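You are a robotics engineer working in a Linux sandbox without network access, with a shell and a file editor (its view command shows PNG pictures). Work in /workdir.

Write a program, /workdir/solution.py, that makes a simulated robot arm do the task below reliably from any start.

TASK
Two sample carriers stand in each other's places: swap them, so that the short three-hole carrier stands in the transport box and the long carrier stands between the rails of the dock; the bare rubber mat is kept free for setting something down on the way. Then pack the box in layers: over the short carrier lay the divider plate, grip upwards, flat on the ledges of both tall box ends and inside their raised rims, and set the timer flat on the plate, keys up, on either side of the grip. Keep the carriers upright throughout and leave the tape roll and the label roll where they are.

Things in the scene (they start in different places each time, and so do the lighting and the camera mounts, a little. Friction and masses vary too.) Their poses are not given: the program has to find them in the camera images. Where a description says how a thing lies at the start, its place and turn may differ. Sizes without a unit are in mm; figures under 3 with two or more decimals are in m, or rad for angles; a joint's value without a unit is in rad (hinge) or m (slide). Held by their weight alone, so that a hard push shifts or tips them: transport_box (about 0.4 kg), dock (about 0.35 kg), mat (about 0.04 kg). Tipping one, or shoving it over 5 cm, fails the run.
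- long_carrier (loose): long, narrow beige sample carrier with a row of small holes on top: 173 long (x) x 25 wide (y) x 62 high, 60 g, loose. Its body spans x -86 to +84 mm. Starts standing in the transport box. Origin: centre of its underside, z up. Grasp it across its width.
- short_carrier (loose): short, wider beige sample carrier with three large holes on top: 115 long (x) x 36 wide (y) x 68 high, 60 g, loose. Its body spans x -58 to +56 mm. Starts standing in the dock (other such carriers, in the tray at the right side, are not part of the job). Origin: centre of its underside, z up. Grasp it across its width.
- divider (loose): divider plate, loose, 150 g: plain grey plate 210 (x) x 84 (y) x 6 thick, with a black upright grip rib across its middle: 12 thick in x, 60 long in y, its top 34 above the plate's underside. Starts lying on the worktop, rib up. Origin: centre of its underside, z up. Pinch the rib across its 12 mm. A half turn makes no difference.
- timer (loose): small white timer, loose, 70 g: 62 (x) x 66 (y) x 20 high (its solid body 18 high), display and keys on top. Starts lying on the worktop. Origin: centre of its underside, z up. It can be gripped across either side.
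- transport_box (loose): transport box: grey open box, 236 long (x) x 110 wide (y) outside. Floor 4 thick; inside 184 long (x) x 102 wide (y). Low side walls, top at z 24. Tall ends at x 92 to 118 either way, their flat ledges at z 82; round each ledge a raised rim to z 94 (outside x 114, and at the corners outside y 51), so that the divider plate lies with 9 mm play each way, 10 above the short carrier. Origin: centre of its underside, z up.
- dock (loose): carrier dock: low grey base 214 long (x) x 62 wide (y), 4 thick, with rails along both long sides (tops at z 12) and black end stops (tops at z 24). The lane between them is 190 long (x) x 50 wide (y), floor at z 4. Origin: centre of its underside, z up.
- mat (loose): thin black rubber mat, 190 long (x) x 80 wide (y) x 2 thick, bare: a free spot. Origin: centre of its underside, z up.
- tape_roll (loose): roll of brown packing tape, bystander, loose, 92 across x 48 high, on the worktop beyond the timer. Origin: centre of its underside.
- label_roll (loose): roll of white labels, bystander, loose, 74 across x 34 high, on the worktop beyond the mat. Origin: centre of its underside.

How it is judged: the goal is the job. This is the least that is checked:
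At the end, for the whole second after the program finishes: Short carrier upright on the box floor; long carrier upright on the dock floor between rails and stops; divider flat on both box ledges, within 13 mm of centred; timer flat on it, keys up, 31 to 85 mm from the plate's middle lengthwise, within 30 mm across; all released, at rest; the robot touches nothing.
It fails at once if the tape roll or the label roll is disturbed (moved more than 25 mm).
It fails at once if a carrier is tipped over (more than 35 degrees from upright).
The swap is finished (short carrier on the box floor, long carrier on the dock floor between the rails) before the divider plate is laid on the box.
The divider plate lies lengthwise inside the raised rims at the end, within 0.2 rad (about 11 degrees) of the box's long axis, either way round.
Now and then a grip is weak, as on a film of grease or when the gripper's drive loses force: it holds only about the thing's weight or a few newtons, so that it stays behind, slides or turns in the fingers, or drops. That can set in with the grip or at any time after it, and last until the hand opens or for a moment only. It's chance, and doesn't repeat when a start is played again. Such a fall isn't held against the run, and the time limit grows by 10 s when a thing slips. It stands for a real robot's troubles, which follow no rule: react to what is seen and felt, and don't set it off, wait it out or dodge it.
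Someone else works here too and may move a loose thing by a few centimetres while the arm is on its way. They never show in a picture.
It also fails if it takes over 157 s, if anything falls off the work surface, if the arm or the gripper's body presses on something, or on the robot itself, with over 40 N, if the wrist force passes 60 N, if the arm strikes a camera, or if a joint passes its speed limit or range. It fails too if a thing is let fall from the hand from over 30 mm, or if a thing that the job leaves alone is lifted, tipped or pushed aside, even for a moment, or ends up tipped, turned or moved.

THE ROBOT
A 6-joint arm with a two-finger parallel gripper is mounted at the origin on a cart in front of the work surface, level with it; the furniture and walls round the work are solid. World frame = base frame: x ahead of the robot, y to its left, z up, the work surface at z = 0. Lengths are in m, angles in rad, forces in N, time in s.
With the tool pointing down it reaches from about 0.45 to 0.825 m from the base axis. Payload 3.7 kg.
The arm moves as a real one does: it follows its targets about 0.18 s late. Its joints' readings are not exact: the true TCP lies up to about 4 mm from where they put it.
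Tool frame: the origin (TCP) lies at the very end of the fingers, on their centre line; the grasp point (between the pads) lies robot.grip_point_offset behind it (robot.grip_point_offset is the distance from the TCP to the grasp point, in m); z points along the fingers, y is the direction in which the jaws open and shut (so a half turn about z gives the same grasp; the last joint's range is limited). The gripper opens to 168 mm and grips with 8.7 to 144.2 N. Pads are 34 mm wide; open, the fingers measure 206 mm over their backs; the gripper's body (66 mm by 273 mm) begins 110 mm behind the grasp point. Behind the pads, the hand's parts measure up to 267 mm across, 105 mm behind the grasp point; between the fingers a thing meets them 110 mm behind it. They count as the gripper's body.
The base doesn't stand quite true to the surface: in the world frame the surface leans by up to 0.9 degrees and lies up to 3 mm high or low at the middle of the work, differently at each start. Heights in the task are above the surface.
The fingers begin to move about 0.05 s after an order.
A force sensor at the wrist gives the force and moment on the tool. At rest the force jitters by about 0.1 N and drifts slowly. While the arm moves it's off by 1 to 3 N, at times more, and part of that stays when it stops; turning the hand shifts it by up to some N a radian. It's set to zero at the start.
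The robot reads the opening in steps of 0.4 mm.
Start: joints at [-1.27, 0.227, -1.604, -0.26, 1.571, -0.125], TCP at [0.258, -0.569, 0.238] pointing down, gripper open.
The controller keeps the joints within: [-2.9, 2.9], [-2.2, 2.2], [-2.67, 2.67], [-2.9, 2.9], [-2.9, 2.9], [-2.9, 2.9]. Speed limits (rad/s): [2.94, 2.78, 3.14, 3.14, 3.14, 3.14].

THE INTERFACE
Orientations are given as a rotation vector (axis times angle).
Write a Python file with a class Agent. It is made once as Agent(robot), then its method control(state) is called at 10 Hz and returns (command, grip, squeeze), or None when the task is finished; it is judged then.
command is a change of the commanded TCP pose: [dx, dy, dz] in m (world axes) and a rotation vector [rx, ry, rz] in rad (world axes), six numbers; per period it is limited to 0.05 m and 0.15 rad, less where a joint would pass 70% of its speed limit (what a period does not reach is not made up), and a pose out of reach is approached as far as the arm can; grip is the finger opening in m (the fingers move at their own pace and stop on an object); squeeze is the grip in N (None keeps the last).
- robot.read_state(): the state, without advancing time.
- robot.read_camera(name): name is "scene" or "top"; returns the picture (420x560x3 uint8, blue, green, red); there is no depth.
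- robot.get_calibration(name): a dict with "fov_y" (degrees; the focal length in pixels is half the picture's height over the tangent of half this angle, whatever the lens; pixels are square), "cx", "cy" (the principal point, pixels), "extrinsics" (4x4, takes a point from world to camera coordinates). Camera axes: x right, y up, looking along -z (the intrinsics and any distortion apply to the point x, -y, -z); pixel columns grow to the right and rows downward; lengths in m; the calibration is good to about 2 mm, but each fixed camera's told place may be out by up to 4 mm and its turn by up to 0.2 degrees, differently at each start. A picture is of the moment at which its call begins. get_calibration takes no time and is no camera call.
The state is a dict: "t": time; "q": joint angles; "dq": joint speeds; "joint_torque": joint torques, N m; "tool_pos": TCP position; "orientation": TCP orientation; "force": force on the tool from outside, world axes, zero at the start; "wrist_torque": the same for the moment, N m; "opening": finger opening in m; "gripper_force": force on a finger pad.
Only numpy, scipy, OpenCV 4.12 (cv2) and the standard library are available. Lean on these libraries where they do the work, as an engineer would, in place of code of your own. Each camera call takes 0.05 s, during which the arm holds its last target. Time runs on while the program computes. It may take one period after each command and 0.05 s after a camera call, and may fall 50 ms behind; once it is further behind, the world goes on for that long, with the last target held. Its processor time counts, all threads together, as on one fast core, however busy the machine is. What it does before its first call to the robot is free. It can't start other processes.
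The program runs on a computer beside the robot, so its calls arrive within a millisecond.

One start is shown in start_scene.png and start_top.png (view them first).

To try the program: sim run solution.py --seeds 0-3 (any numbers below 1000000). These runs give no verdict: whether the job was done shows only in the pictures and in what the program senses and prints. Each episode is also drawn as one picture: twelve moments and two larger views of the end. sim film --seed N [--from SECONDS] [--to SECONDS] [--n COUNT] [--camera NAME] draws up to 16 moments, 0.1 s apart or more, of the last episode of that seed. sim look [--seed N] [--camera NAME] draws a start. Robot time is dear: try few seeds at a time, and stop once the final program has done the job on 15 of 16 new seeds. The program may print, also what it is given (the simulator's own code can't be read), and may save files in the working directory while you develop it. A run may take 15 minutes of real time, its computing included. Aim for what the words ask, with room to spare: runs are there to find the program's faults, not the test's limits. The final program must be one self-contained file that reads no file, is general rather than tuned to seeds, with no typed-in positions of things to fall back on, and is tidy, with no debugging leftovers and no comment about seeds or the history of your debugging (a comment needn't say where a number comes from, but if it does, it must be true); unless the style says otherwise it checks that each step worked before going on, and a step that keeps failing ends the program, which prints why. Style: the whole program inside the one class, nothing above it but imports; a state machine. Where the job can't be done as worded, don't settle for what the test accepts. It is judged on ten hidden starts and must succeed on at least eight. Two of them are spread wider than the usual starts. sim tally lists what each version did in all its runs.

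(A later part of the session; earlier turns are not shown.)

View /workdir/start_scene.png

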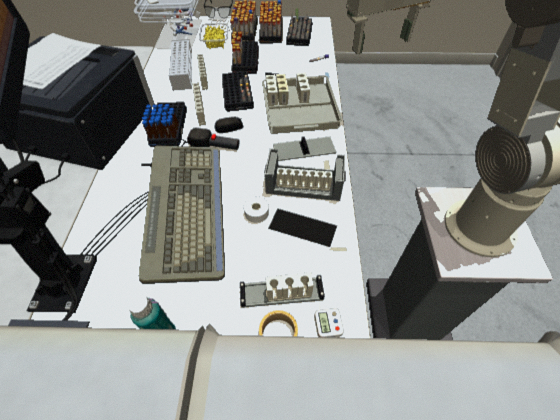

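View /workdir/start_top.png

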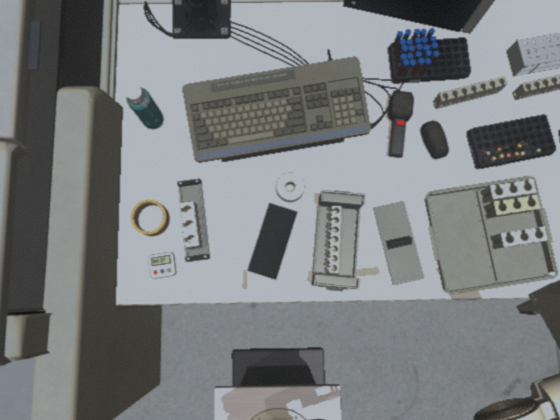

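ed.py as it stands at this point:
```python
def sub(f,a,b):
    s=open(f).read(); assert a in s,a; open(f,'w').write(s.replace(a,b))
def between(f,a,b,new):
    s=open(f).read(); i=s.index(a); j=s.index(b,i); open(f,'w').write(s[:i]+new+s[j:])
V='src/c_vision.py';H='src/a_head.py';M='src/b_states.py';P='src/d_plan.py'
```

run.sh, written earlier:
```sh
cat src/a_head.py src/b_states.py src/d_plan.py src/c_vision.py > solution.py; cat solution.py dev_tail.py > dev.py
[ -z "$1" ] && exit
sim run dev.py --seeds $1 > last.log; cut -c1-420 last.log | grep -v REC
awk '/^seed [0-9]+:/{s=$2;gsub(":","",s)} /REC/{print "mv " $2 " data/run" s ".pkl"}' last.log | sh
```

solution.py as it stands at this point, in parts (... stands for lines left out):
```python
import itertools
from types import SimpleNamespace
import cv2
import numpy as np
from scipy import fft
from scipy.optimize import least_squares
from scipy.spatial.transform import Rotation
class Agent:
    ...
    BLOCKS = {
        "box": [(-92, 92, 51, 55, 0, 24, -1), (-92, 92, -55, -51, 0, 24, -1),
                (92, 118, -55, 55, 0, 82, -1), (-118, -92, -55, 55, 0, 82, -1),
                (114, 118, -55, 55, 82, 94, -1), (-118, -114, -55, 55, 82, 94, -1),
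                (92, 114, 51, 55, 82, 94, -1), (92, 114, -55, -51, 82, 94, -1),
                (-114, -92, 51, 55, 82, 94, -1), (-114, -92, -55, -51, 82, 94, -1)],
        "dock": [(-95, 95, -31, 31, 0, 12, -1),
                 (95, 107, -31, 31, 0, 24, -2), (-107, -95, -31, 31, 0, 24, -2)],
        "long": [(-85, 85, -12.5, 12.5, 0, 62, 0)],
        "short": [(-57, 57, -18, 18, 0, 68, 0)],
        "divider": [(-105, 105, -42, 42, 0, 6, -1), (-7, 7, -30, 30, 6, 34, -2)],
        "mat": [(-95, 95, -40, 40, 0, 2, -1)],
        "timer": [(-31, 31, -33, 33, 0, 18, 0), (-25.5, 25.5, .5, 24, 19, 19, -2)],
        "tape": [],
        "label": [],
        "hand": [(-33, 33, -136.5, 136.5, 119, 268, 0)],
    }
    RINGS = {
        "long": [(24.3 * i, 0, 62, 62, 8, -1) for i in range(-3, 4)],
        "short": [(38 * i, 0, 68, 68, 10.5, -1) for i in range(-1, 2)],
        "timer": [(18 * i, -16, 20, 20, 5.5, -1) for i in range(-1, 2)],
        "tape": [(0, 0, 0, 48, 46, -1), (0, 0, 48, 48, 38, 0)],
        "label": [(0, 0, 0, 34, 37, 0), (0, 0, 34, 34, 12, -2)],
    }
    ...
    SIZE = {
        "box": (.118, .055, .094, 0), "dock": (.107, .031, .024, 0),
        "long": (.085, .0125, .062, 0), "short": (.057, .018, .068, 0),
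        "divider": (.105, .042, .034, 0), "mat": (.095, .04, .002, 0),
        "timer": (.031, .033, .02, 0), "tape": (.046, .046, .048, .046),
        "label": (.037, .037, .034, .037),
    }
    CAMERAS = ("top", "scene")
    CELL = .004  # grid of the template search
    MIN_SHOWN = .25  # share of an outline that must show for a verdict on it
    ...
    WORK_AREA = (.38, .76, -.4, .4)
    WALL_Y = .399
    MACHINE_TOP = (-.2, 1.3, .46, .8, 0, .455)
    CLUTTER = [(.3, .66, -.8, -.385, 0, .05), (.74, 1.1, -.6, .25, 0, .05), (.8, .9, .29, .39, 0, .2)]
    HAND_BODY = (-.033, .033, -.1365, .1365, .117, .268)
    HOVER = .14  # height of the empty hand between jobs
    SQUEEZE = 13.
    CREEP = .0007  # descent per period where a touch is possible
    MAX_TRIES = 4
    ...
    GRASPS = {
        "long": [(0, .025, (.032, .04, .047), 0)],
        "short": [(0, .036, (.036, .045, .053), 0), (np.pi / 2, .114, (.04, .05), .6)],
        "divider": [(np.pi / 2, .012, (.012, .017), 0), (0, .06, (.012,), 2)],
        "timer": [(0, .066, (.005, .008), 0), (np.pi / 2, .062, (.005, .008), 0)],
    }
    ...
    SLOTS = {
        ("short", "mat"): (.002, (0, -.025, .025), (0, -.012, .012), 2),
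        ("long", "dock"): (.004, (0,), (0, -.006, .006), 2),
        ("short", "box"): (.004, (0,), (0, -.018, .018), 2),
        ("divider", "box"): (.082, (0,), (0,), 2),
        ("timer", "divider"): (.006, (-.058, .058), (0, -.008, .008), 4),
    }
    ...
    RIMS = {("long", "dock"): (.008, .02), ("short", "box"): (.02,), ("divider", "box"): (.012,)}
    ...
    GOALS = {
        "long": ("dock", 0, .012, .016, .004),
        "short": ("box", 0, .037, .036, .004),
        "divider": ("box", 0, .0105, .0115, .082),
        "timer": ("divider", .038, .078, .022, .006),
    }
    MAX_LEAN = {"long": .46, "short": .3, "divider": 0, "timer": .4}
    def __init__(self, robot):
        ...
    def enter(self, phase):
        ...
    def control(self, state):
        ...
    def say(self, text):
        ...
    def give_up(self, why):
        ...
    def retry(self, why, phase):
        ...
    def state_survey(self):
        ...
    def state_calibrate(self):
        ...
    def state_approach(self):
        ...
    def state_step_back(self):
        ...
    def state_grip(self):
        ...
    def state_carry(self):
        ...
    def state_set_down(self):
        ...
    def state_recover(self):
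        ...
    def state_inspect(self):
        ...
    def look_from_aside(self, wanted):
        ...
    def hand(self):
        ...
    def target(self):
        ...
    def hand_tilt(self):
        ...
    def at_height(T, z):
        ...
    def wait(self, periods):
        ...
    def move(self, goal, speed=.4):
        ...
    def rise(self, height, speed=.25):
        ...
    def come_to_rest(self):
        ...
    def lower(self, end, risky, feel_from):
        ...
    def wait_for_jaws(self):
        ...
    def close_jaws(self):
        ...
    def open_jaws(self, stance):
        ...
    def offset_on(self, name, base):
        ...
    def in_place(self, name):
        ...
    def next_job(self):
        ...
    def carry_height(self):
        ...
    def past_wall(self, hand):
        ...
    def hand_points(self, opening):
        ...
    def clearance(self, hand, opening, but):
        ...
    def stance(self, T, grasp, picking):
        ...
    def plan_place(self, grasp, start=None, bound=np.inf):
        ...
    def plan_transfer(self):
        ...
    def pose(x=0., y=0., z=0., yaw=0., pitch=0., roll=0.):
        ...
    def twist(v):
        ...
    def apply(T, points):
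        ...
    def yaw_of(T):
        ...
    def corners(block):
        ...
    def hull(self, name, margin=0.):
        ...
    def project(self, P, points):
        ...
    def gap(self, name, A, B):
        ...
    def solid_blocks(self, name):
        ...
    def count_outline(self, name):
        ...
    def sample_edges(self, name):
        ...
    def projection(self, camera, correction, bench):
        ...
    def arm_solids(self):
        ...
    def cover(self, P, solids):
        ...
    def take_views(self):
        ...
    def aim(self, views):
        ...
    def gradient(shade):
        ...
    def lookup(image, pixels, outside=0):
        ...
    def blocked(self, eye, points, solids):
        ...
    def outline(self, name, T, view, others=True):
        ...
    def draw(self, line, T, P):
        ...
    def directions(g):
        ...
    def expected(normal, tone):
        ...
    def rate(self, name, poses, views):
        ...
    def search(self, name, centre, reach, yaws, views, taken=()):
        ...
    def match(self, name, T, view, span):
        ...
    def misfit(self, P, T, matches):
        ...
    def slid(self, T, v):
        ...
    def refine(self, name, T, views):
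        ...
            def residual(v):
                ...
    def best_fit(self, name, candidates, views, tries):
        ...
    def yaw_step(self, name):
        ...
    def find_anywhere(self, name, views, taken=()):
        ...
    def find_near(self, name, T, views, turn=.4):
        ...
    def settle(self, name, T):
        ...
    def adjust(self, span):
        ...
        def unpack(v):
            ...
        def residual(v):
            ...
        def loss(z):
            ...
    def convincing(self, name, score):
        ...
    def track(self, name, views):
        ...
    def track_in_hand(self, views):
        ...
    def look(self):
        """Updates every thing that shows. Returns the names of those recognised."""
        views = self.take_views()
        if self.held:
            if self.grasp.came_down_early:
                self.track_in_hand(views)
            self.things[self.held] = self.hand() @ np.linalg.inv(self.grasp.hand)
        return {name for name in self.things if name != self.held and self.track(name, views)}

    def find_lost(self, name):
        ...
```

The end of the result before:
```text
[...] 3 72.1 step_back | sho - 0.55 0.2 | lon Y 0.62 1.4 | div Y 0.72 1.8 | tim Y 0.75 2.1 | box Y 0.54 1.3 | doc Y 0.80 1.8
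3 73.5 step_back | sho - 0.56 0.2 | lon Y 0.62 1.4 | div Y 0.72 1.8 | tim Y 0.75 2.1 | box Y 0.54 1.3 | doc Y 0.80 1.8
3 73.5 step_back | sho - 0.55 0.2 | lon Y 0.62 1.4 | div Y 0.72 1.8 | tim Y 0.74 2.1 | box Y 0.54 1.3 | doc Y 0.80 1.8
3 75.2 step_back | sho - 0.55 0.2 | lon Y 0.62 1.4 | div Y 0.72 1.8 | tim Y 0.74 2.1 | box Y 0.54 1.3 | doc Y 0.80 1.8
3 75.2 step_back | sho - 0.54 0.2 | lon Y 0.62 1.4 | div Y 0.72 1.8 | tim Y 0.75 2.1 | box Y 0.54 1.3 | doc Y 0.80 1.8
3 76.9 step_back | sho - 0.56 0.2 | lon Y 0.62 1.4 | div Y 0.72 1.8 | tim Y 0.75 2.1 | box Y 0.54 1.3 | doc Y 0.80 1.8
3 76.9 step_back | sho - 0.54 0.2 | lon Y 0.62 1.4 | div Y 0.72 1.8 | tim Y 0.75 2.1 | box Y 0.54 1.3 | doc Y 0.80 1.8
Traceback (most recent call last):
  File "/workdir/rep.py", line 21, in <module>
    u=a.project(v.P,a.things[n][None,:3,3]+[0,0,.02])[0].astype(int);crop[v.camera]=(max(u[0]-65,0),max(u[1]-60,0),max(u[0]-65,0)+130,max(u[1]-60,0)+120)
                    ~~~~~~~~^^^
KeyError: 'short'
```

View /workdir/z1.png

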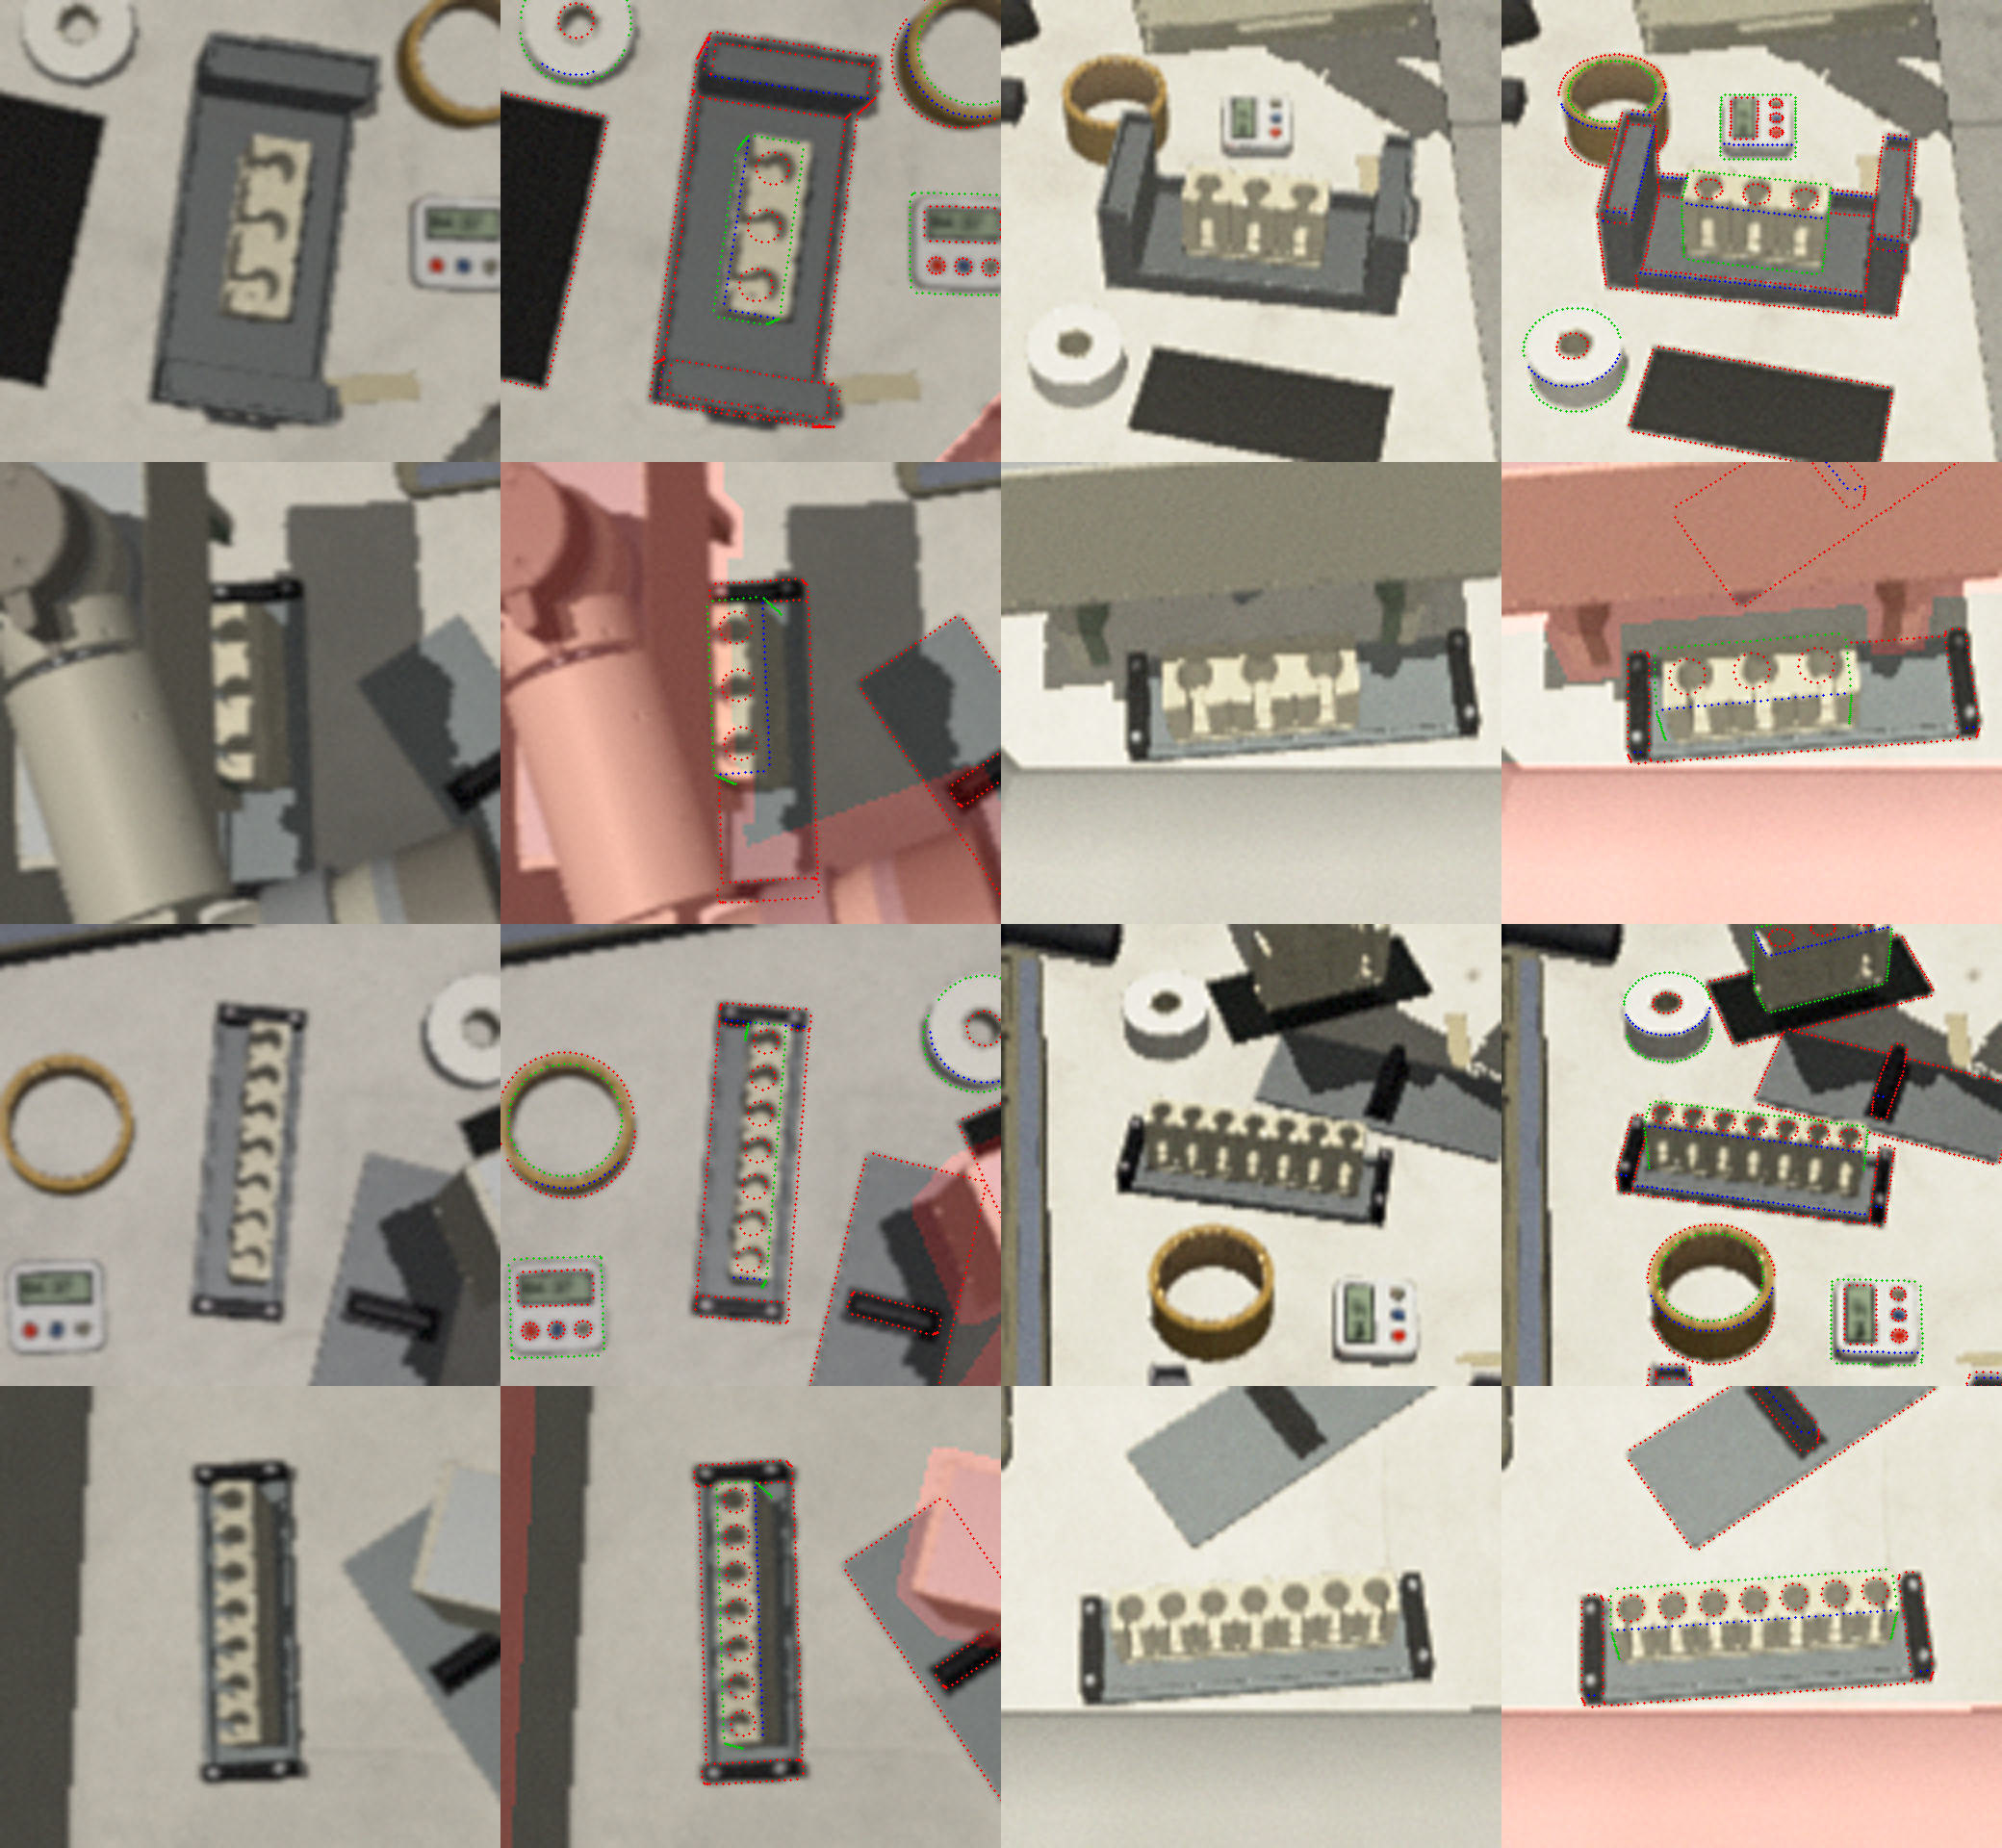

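```bash
cd /workdir; python3 - <<'E'
from ed import *
sub(V,'''        return {name for name in self.things if name != self.held and self.track(name, views)}''','''        covered = "short" if self.in_place("divider") else None
        return {name for name in self.things if name not in (self.held, covered) and self.track(name, views)}''')
E
time sh run.sh 1,10,5,14
```

```text
seed 1: ran (97.71 s, 5.41 s of it while the program computed)
  peaks (forces smoothed over 0.04 s; joint_speed as a share of its limit): {'wrist_N': 10.13, 'joint_speed': 0.48}
  printed:
      cal [-1.1, -0.4, -0.6, -0.1, 0.5, -0.2, -0.9, -0.3, -0.4, -0.3, 0.5, 0.3, -0.6, 0.2, 0.4] {'mat': (0.52, -0.304, -0.01, 0.94), 'divider': (0.6, 0.204, 0.19, 0.92), 'box': (0.54, 0.013, 0.13, 0.59), 'dock': (0.62, 0.335, 3.12, 0.61), 'timer': (0.56, -0.155, -1.32, 0.74), 'tape': (0.68, -0.13, -0.0, 0.73), 'label': (0.67, -0.286, 0.0, 0.53), 'long': (0.54, 0.03, 0.16, 0.73), 'short': (0.63, 0.334, -3.12, 0.55)}
        8.3 track dock ok False old 0.35 new 0.35 ref 0.61 shown 0.45 moved 0.0 [0. 0.]
        8.3 track tape ok True old 0.63 new 0.82 ref 0.73 shown 0.96 moved 5.9 [ 1.7 -5.6]
        8.3 track label ok True old 0.53 new 0.73 ref 0.53 shown 2.03 moved 6.3 [ 0.1 -6.3]
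      8.3 grip ('short', 'mat') w 0.114 h 0.040 pitch 0.00 open 0.146 lean 0.00/0.00 cost 0.00/0.00
     13.9 s: no firm grip on the short
      13.9 step_back
        17.7 track dock ok False old 0.36 new 0.36 ref 0.61 shown 0.45 moved 0.0 [0. 0.]
      17.7 grip ('short', 'mat') w 0.114 h 0.040 pitch 0.00 open 0.146 lean 0.00/0.00 cost 0.00/0.00
        28.9 lower touched True dz 3.0
        30.0 track short ok True old 0.57 new 0.61 ref 0.55 shown 1.44 moved 3.4 [ 1.5 -2.8]
     30.0 s: set the short down on the mat
        32.9 track mat ok True old 0.82 new 0.88 ref 0.94 shown 1.20 moved 3.0 [-0.1 -1.9]
      32.9 grip ('long', 'dock') w 0.025 h 0.040 pitch 0.00 open 0.057 lean 0.00/0.38 cost 0.00/6.17
        46.0 lower touched False dz -5.0
        48.4 track long ok False old 0.26 new 0.26 ref 0.73 shown 0.35 moved 0.0 [0. 0.]
     48.4 s: set the long down on the dock
        51.5 track long ok True old 0.39 new 0.65 ref 0.73 shown 1.08 moved 5.1 [-0.7  4.3]
      51.5 grip ('short', 'box') w 0.036 h 0.036 pitch 0.00 open 0.068 lean 0.00/0.00 cost 0.00/0.01
        64.0 lower touched False dz -5.1
     65.2 s: set the short down on the box
      67.9 grip ('divider', 'box') w 0.012 h 0.012 pitch 0.00 open 0.044 lean 0.00/0.00 cost 0.00/0.01
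        79.4 lower touched True dz 1.0
     80.3 s: set the divider down on the box
      82.0 grip ('timer', 'divider') w 0.066 h 0.005 pitch 0.00 open 0.098 lean 0.00/0.00 cost 0.00/0.15
        93.3 lower touched True dz 0.2
     94.2 s: set the timer down on the divider
        96.1 track divider ok True old 0.64 new 0.68 ref 0.92 shown 1.69 moved 5.8 [ 3.  -2.5]
     96.1 s: finished
      end {'long': [0.8, 2.5, 4.0], 'short': [0.0, 0.0, 4.0], 'divider': [2.6, 4.8, 82.0], 'timer': [60.6, 3.9, 6.0]}
seed 10: ran (106.87 s, 9.37 s of it while the program computed)
  peaks (forces smoothed over 0.04 s; joint_speed as a share of its limit): {'wrist_N': 22.09, 'joint_speed': 0.42}
  printed:
      cal [-0.4, 0.3, -0.7, 0.2, 0.6, -0.0, -0.2, -0.8, -0.7, -0.2, 0.2, 0.1, 0.4, 0.2, 0.4] {'mat': (0.51, 0.001, 0.14, 0.94), 'divider': (0.49, -0.297, 0.13, 0.9), 'box': (0.59, 0.296, 3.03, 0.68), 'dock': (0.6, -0.167, 0.1, 0.72), 'timer': (0.54, 0.117, 1.24, 0.72), 'tape': (0.43, 0.166, -0.0, 0.79), 'label': (0.66, 0.014, -0.0, 0.61), 'long': (0.58, 0.277, 2.97, 0.63), 'short': (0.58, -0.168, 0.11, 0.58)}
        7.8 track label ok True old 0.51 new 0.54 ref 0.61 shown 1.94 moved 2.3 [-0.8 -2.2]
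      7.8 grip ('short', 'mat') w 0.036 h 0.036 pitch 0.00 open 0.068 lean 0.00/0.00 cost 0.00/0.00
        18.1 lower touched True dz 1.2
     19.3 s: set the short down on the mat
        21.2 track tape ok True old 0.55 new 0.67 ref 0.79 shown 1.17 moved 4.5 [-2.7 -3.6]
      21.2 grip ('long', 'dock') w 0.025 h 0.032 pitch 0.00 open 0.072 lean 0.12/0.00 cost 1.92/0.03
        36.5 lower touched True dz -1.7
     37.7 s: set the long down on the dock
        40.5 track long ok True old 0.58 new 0.72 ref 0.63 shown 0.82 moved 2.2 [ 0.6 -1.7]
      40.5 grip ('short', 'box') w 0.114 h 0.040 pitch 0.00 open 0.146 lean 0.00/0.00 cost 0.00/0.10
        52.0 lower touched True dz 0.8
        53.0 track short ok True old 0.46 new 0.52 ref 0.58 shown 1.35 moved 2.7 [1.8 1.6]
     53.0 s: set the short down on the box
      56.0 grip ('divider', 'box') w 0.012 h 0.012 pitch 0.00 open 0.044 lean 0.00/0.00 cost 0.00/0.02
        68.6 lower touched True dz 1.5
     69.5 s: set the divider down on the box
      71.7 grip ('timer', 'divider') w 0.066 h 0.005 pitch 0.00 open 0.088 lean 0.00/0.00 cost 0.10/1.22
        79.1 track divider ok False old 0.49 new 0.49 ref 0.90 shown 0.81 moved 0.0 [0. 0.]
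      79.1 step_back
        83.1 track divider ok True old 0.48 new 0.58 ref 0.90 shown 0.81 moved 8.3 [4.4 4.4]
        85.6 lower touched True dz 19.0
     86.0 s: the timer touched down 19 mm early
      86.0 step_back
        93.0 lower touched True dz 0.6
        95.8 track divider ok False old 0.16 new 0.16 ref 0.90 shown 0.63 moved 0.0 [0. 0.]
        95.8 track box ok False old 0.26 new 0.26 ref 0.68 shown 0.47 moved 0.0 [0. 0.]
        95.8 track timer ok True old -0.07 new 0.76 ref 0.72 shown 1.21 moved 20.2 [18.8 -0.3]
     95.8 s: set the timer down on the divider
        99.4 track divider ok True old 0.29 new 0.66 ref 0.90 shown 1.36 moved 15.1 [14.6 -1. ]
        99.4 track box ok False old 0.16 new 0.16 ref 0.68 shown 0.81 moved 0.0 [0. 0.]
        99.4 track timer ok True old 0.52 new 0.79 ref 0.72 shown 2.01 moved 7.7 [-3.   2.7]
     99.4 s: the divider is not where it belongs
     99.4 s: no room to move the divider to the box
      99.4 step_back
    103.4 s: no room to move the divider to the box
      103.4 step_back
    104.0 s: no room to move the divider to the box
      104.0 step_back
    104.6 s: no room to move the divider to the box
      104.6 step_back
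    105.2 s: giving up: no room to move the divider to the box
      end {'long': [0.4, 2.2, 4.0], 'short': [5.5, 2.6, 4.0], 'divider': [11.2, 2.6, 82.0], 'timer': [57.2, 3.2, 6.0]}
seed 5: ran (90.27 s, 5.47 s of it while the program computed)
  peaks (forces smoothed over 0.04 s; joint_speed as a share of its limit): {'wrist_N': 20.06, 'joint_speed': 0.54}
  printed:
      cal [-0.3, -0.0, -0.8, 0.1, 0.2, -0.7, -1.0, 0.0, -0.8, -0.0, 1.0, 0.7, -0.3, 0.7, 0.1] {'mat': (0.5, 0.035, 0.1, 0.94), 'divider': (0.59, -0.181, 2.93, 0.93), 'box': (0.5, -0.31, 3.07, 0.71), 'dock': (0.48, 0.134, 3.0, 0.63), 'timer': (0.63, 0.295, 2.12, 0.7), 'tape': (0.52, 0.242, 0.0, 0.83), 'label': (0.65, 0.045, 0.0, 0.52), 'long': (0.5, -0.324, 3.06, 0.54), 'short': (0.47, 0.138, 2.96, 0.63)}
        7.1 track tape ok True old 0.73 new 0.79 ref 0.83 shown 1.01 moved 3.8 [-3.7  0.8]
        7.1 track short ok False old 0.43 new 0.43 ref 0.63 shown 0.25 moved 0.0 [0. 0.]
      7.1 step_back
      10.9 grip ('short', 'mat') w 0.036 h 0.036 pitch 0.00 open 0.068 lean 0.00/0.00 cost 0.00/0.03
        17.8 track label ok True old 0.51 new 0.56 ref 0.52 shown 1.50 moved 4.6 [-4.6 -0.5]
        21.4 lower touched True dz -0.5
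     22.6 s: set the short down on the mat
      24.8 grip ('long', 'dock') w 0.025 h 0.032 pitch 0.00 open 0.057 lean 0.00/0.00 cost 0.00/0.01
        37.7 lower touched True dz 2.7
     38.9 s: set the long down on the dock
      40.5 grip ('short', 'box') w 0.036 h 0.036 pitch 0.00 open 0.068 lean 0.00/0.00 cost 0.00/0.02
        52.9 lower touched True dz -2.0
     54.1 s: set the short down on the box
      56.7 grip ('divider', 'box') w 0.012 h 0.012 pitch 0.00 open 0.044 lean 0.00/0.00 cost 0.00/0.01
        68.5 lower touched True dz -0.9
        69.4 track divider ok True old 0.52 new 0.56 ref 0.93 shown 1.11 moved 5.4 [ 2.  -3.3]
     69.4 s: set the divider down on the box
      73.3 grip ('timer', 'divider') w 0.066 h 0.005 pitch 0.00 open 0.098 lean 0.00/0.00 cost 0.00/0.09
        85.9 lower touched True dz -3.3
     86.8 s: set the timer down on the divider
     88.7 s: finished
      end {'long': [0.0, 0.0, 4.0], 'short': [1.2, 0.7, 4.0], 'divider': [3.5, 4.6, 82.0], 'timer': [59.8, 0.1, 6.0]}
seed 14: ran (89.14 s, 5.04 s of it while the program computed)
  peaks (forces smoothed over 0.04 s; joint_speed as a share of its limit): {'wrist_N': 21.74, 'joint_speed': 0.44}
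  printed:
      cal [-0.3, -0.2, -0.3, -0.0, 0.3, 0.3, -0.6, 0.0, -0.2, 0.1, 0.2, 0.0, -0.6, -0.2, -0.0] {'mat': (0.53, -0.026, 2.79, 0.94), 'divider': (0.53, -0.203, 0.24, 0.84), 'box': (0.55, 0.269, 0.11, 0.64), 'dock': (0.58, -0.33, 0.06, 0.68), 'timer': (0.53, 0.119, -1.51, 0.74), 'tape': (0.66, 0.137, 0.0, 0.82), 'label': (0.67, -0.08, -0.0, 0.7), 'long': (0.56, 0.275, 0.46, 0.73), 'short': (0.56, -0.328, 0.02, 0.64)}
      8.2 grip ('short', 'mat') w 0.036 h 0.036 pitch 0.00 open 0.058 lean 0.00/0.00 cost 0.10/0.04
        18.9 lower touched True dz -1.0
     20.1 s: set the short down on the mat
        22.2 track short ok True old 0.64 new 0.78 ref 0.64 shown 0.85 moved 3.7 [-0.7  3.4]
      22.2 grip ('long', 'dock') w 0.025 h 0.035 pitch 0.34 open 0.057 lean 0.00/0.00 cost 0.00/0.06
        31.7 track divider ok True old 0.81 new 0.86 ref 0.84 shown 1.78 moved 2.2 [-0.6 -1.1]
        37.2 lower touched True dz 2.6
     38.2 s: set the long down on the dock
        40.2 track long ok True old 0.60 new 0.65 ref 0.73 shown 0.91 moved 2.1 [ 1.6 -0.8]
      40.2 grip ('short', 'box') w 0.036 h 0.036 pitch 0.00 open 0.068 lean 0.00/0.00 cost 0.00/0.20
        52.5 lower touched True dz -0.8
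     53.7 s: set the short down on the box
        56.3 track long ok False old 0.33 new 0.33 ref 0.73 shown 0.52 moved 0.0 [0. 0.]
        56.3 track short ok True old 0.49 new 0.65 ref 0.64 shown 1.96 moved 4.6 [-0.7  4.5]
      56.3 grip ('divider', 'box') w 0.012 h 0.012 pitch 0.00 open 0.044 lean 0.00/0.00 cost 0.00/0.01
        68.9 lower touched True dz -1.5
        69.8 track divider ok True old 0.39 new 0.43 ref 0.84 shown 1.02 moved 6.1 [-1.1  3.7]
     69.8 s: set the divider down on the box
      72.4 grip ('timer', 'divider') w 0.062 h 0.005 pitch 0.00 open 0.094 lean 0.00/0.00 cost 0.00/0.16
        82.9 lower touched True dz -0.9
        83.8 track timer ok False old 0.22 new 0.22 ref 0.74 shown 0.21 moved 0.0 [0. 0.]
     83.8 s: set the timer down on the divider
        87.5 track timer ok True old 0.53 new 0.72 ref 0.74 shown 2.09 moved 4.7 [-1.   4.4]
     87.5 s: finished
      end {'long': [1.6, 1.1, 4.0], 'short': [0.2, 13.5, 4.0], 'divider': [0.6, 6.0, 82.0], 'timer': [58.4, 3.5, 6.0]}
seed 1 drawn, picture: /workdir/pics/film_41_1.png
seed 5 drawn, picture: /workdir/pics/film_41_5.png
seed 10 drawn, picture: /workdir/pics/film_41_10.png
seed 14 drawn, picture: /workdir/pics/film_41_14.png
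4 run

real	5m4.716s
user	0m0.126s
sys	0m0.064s
```

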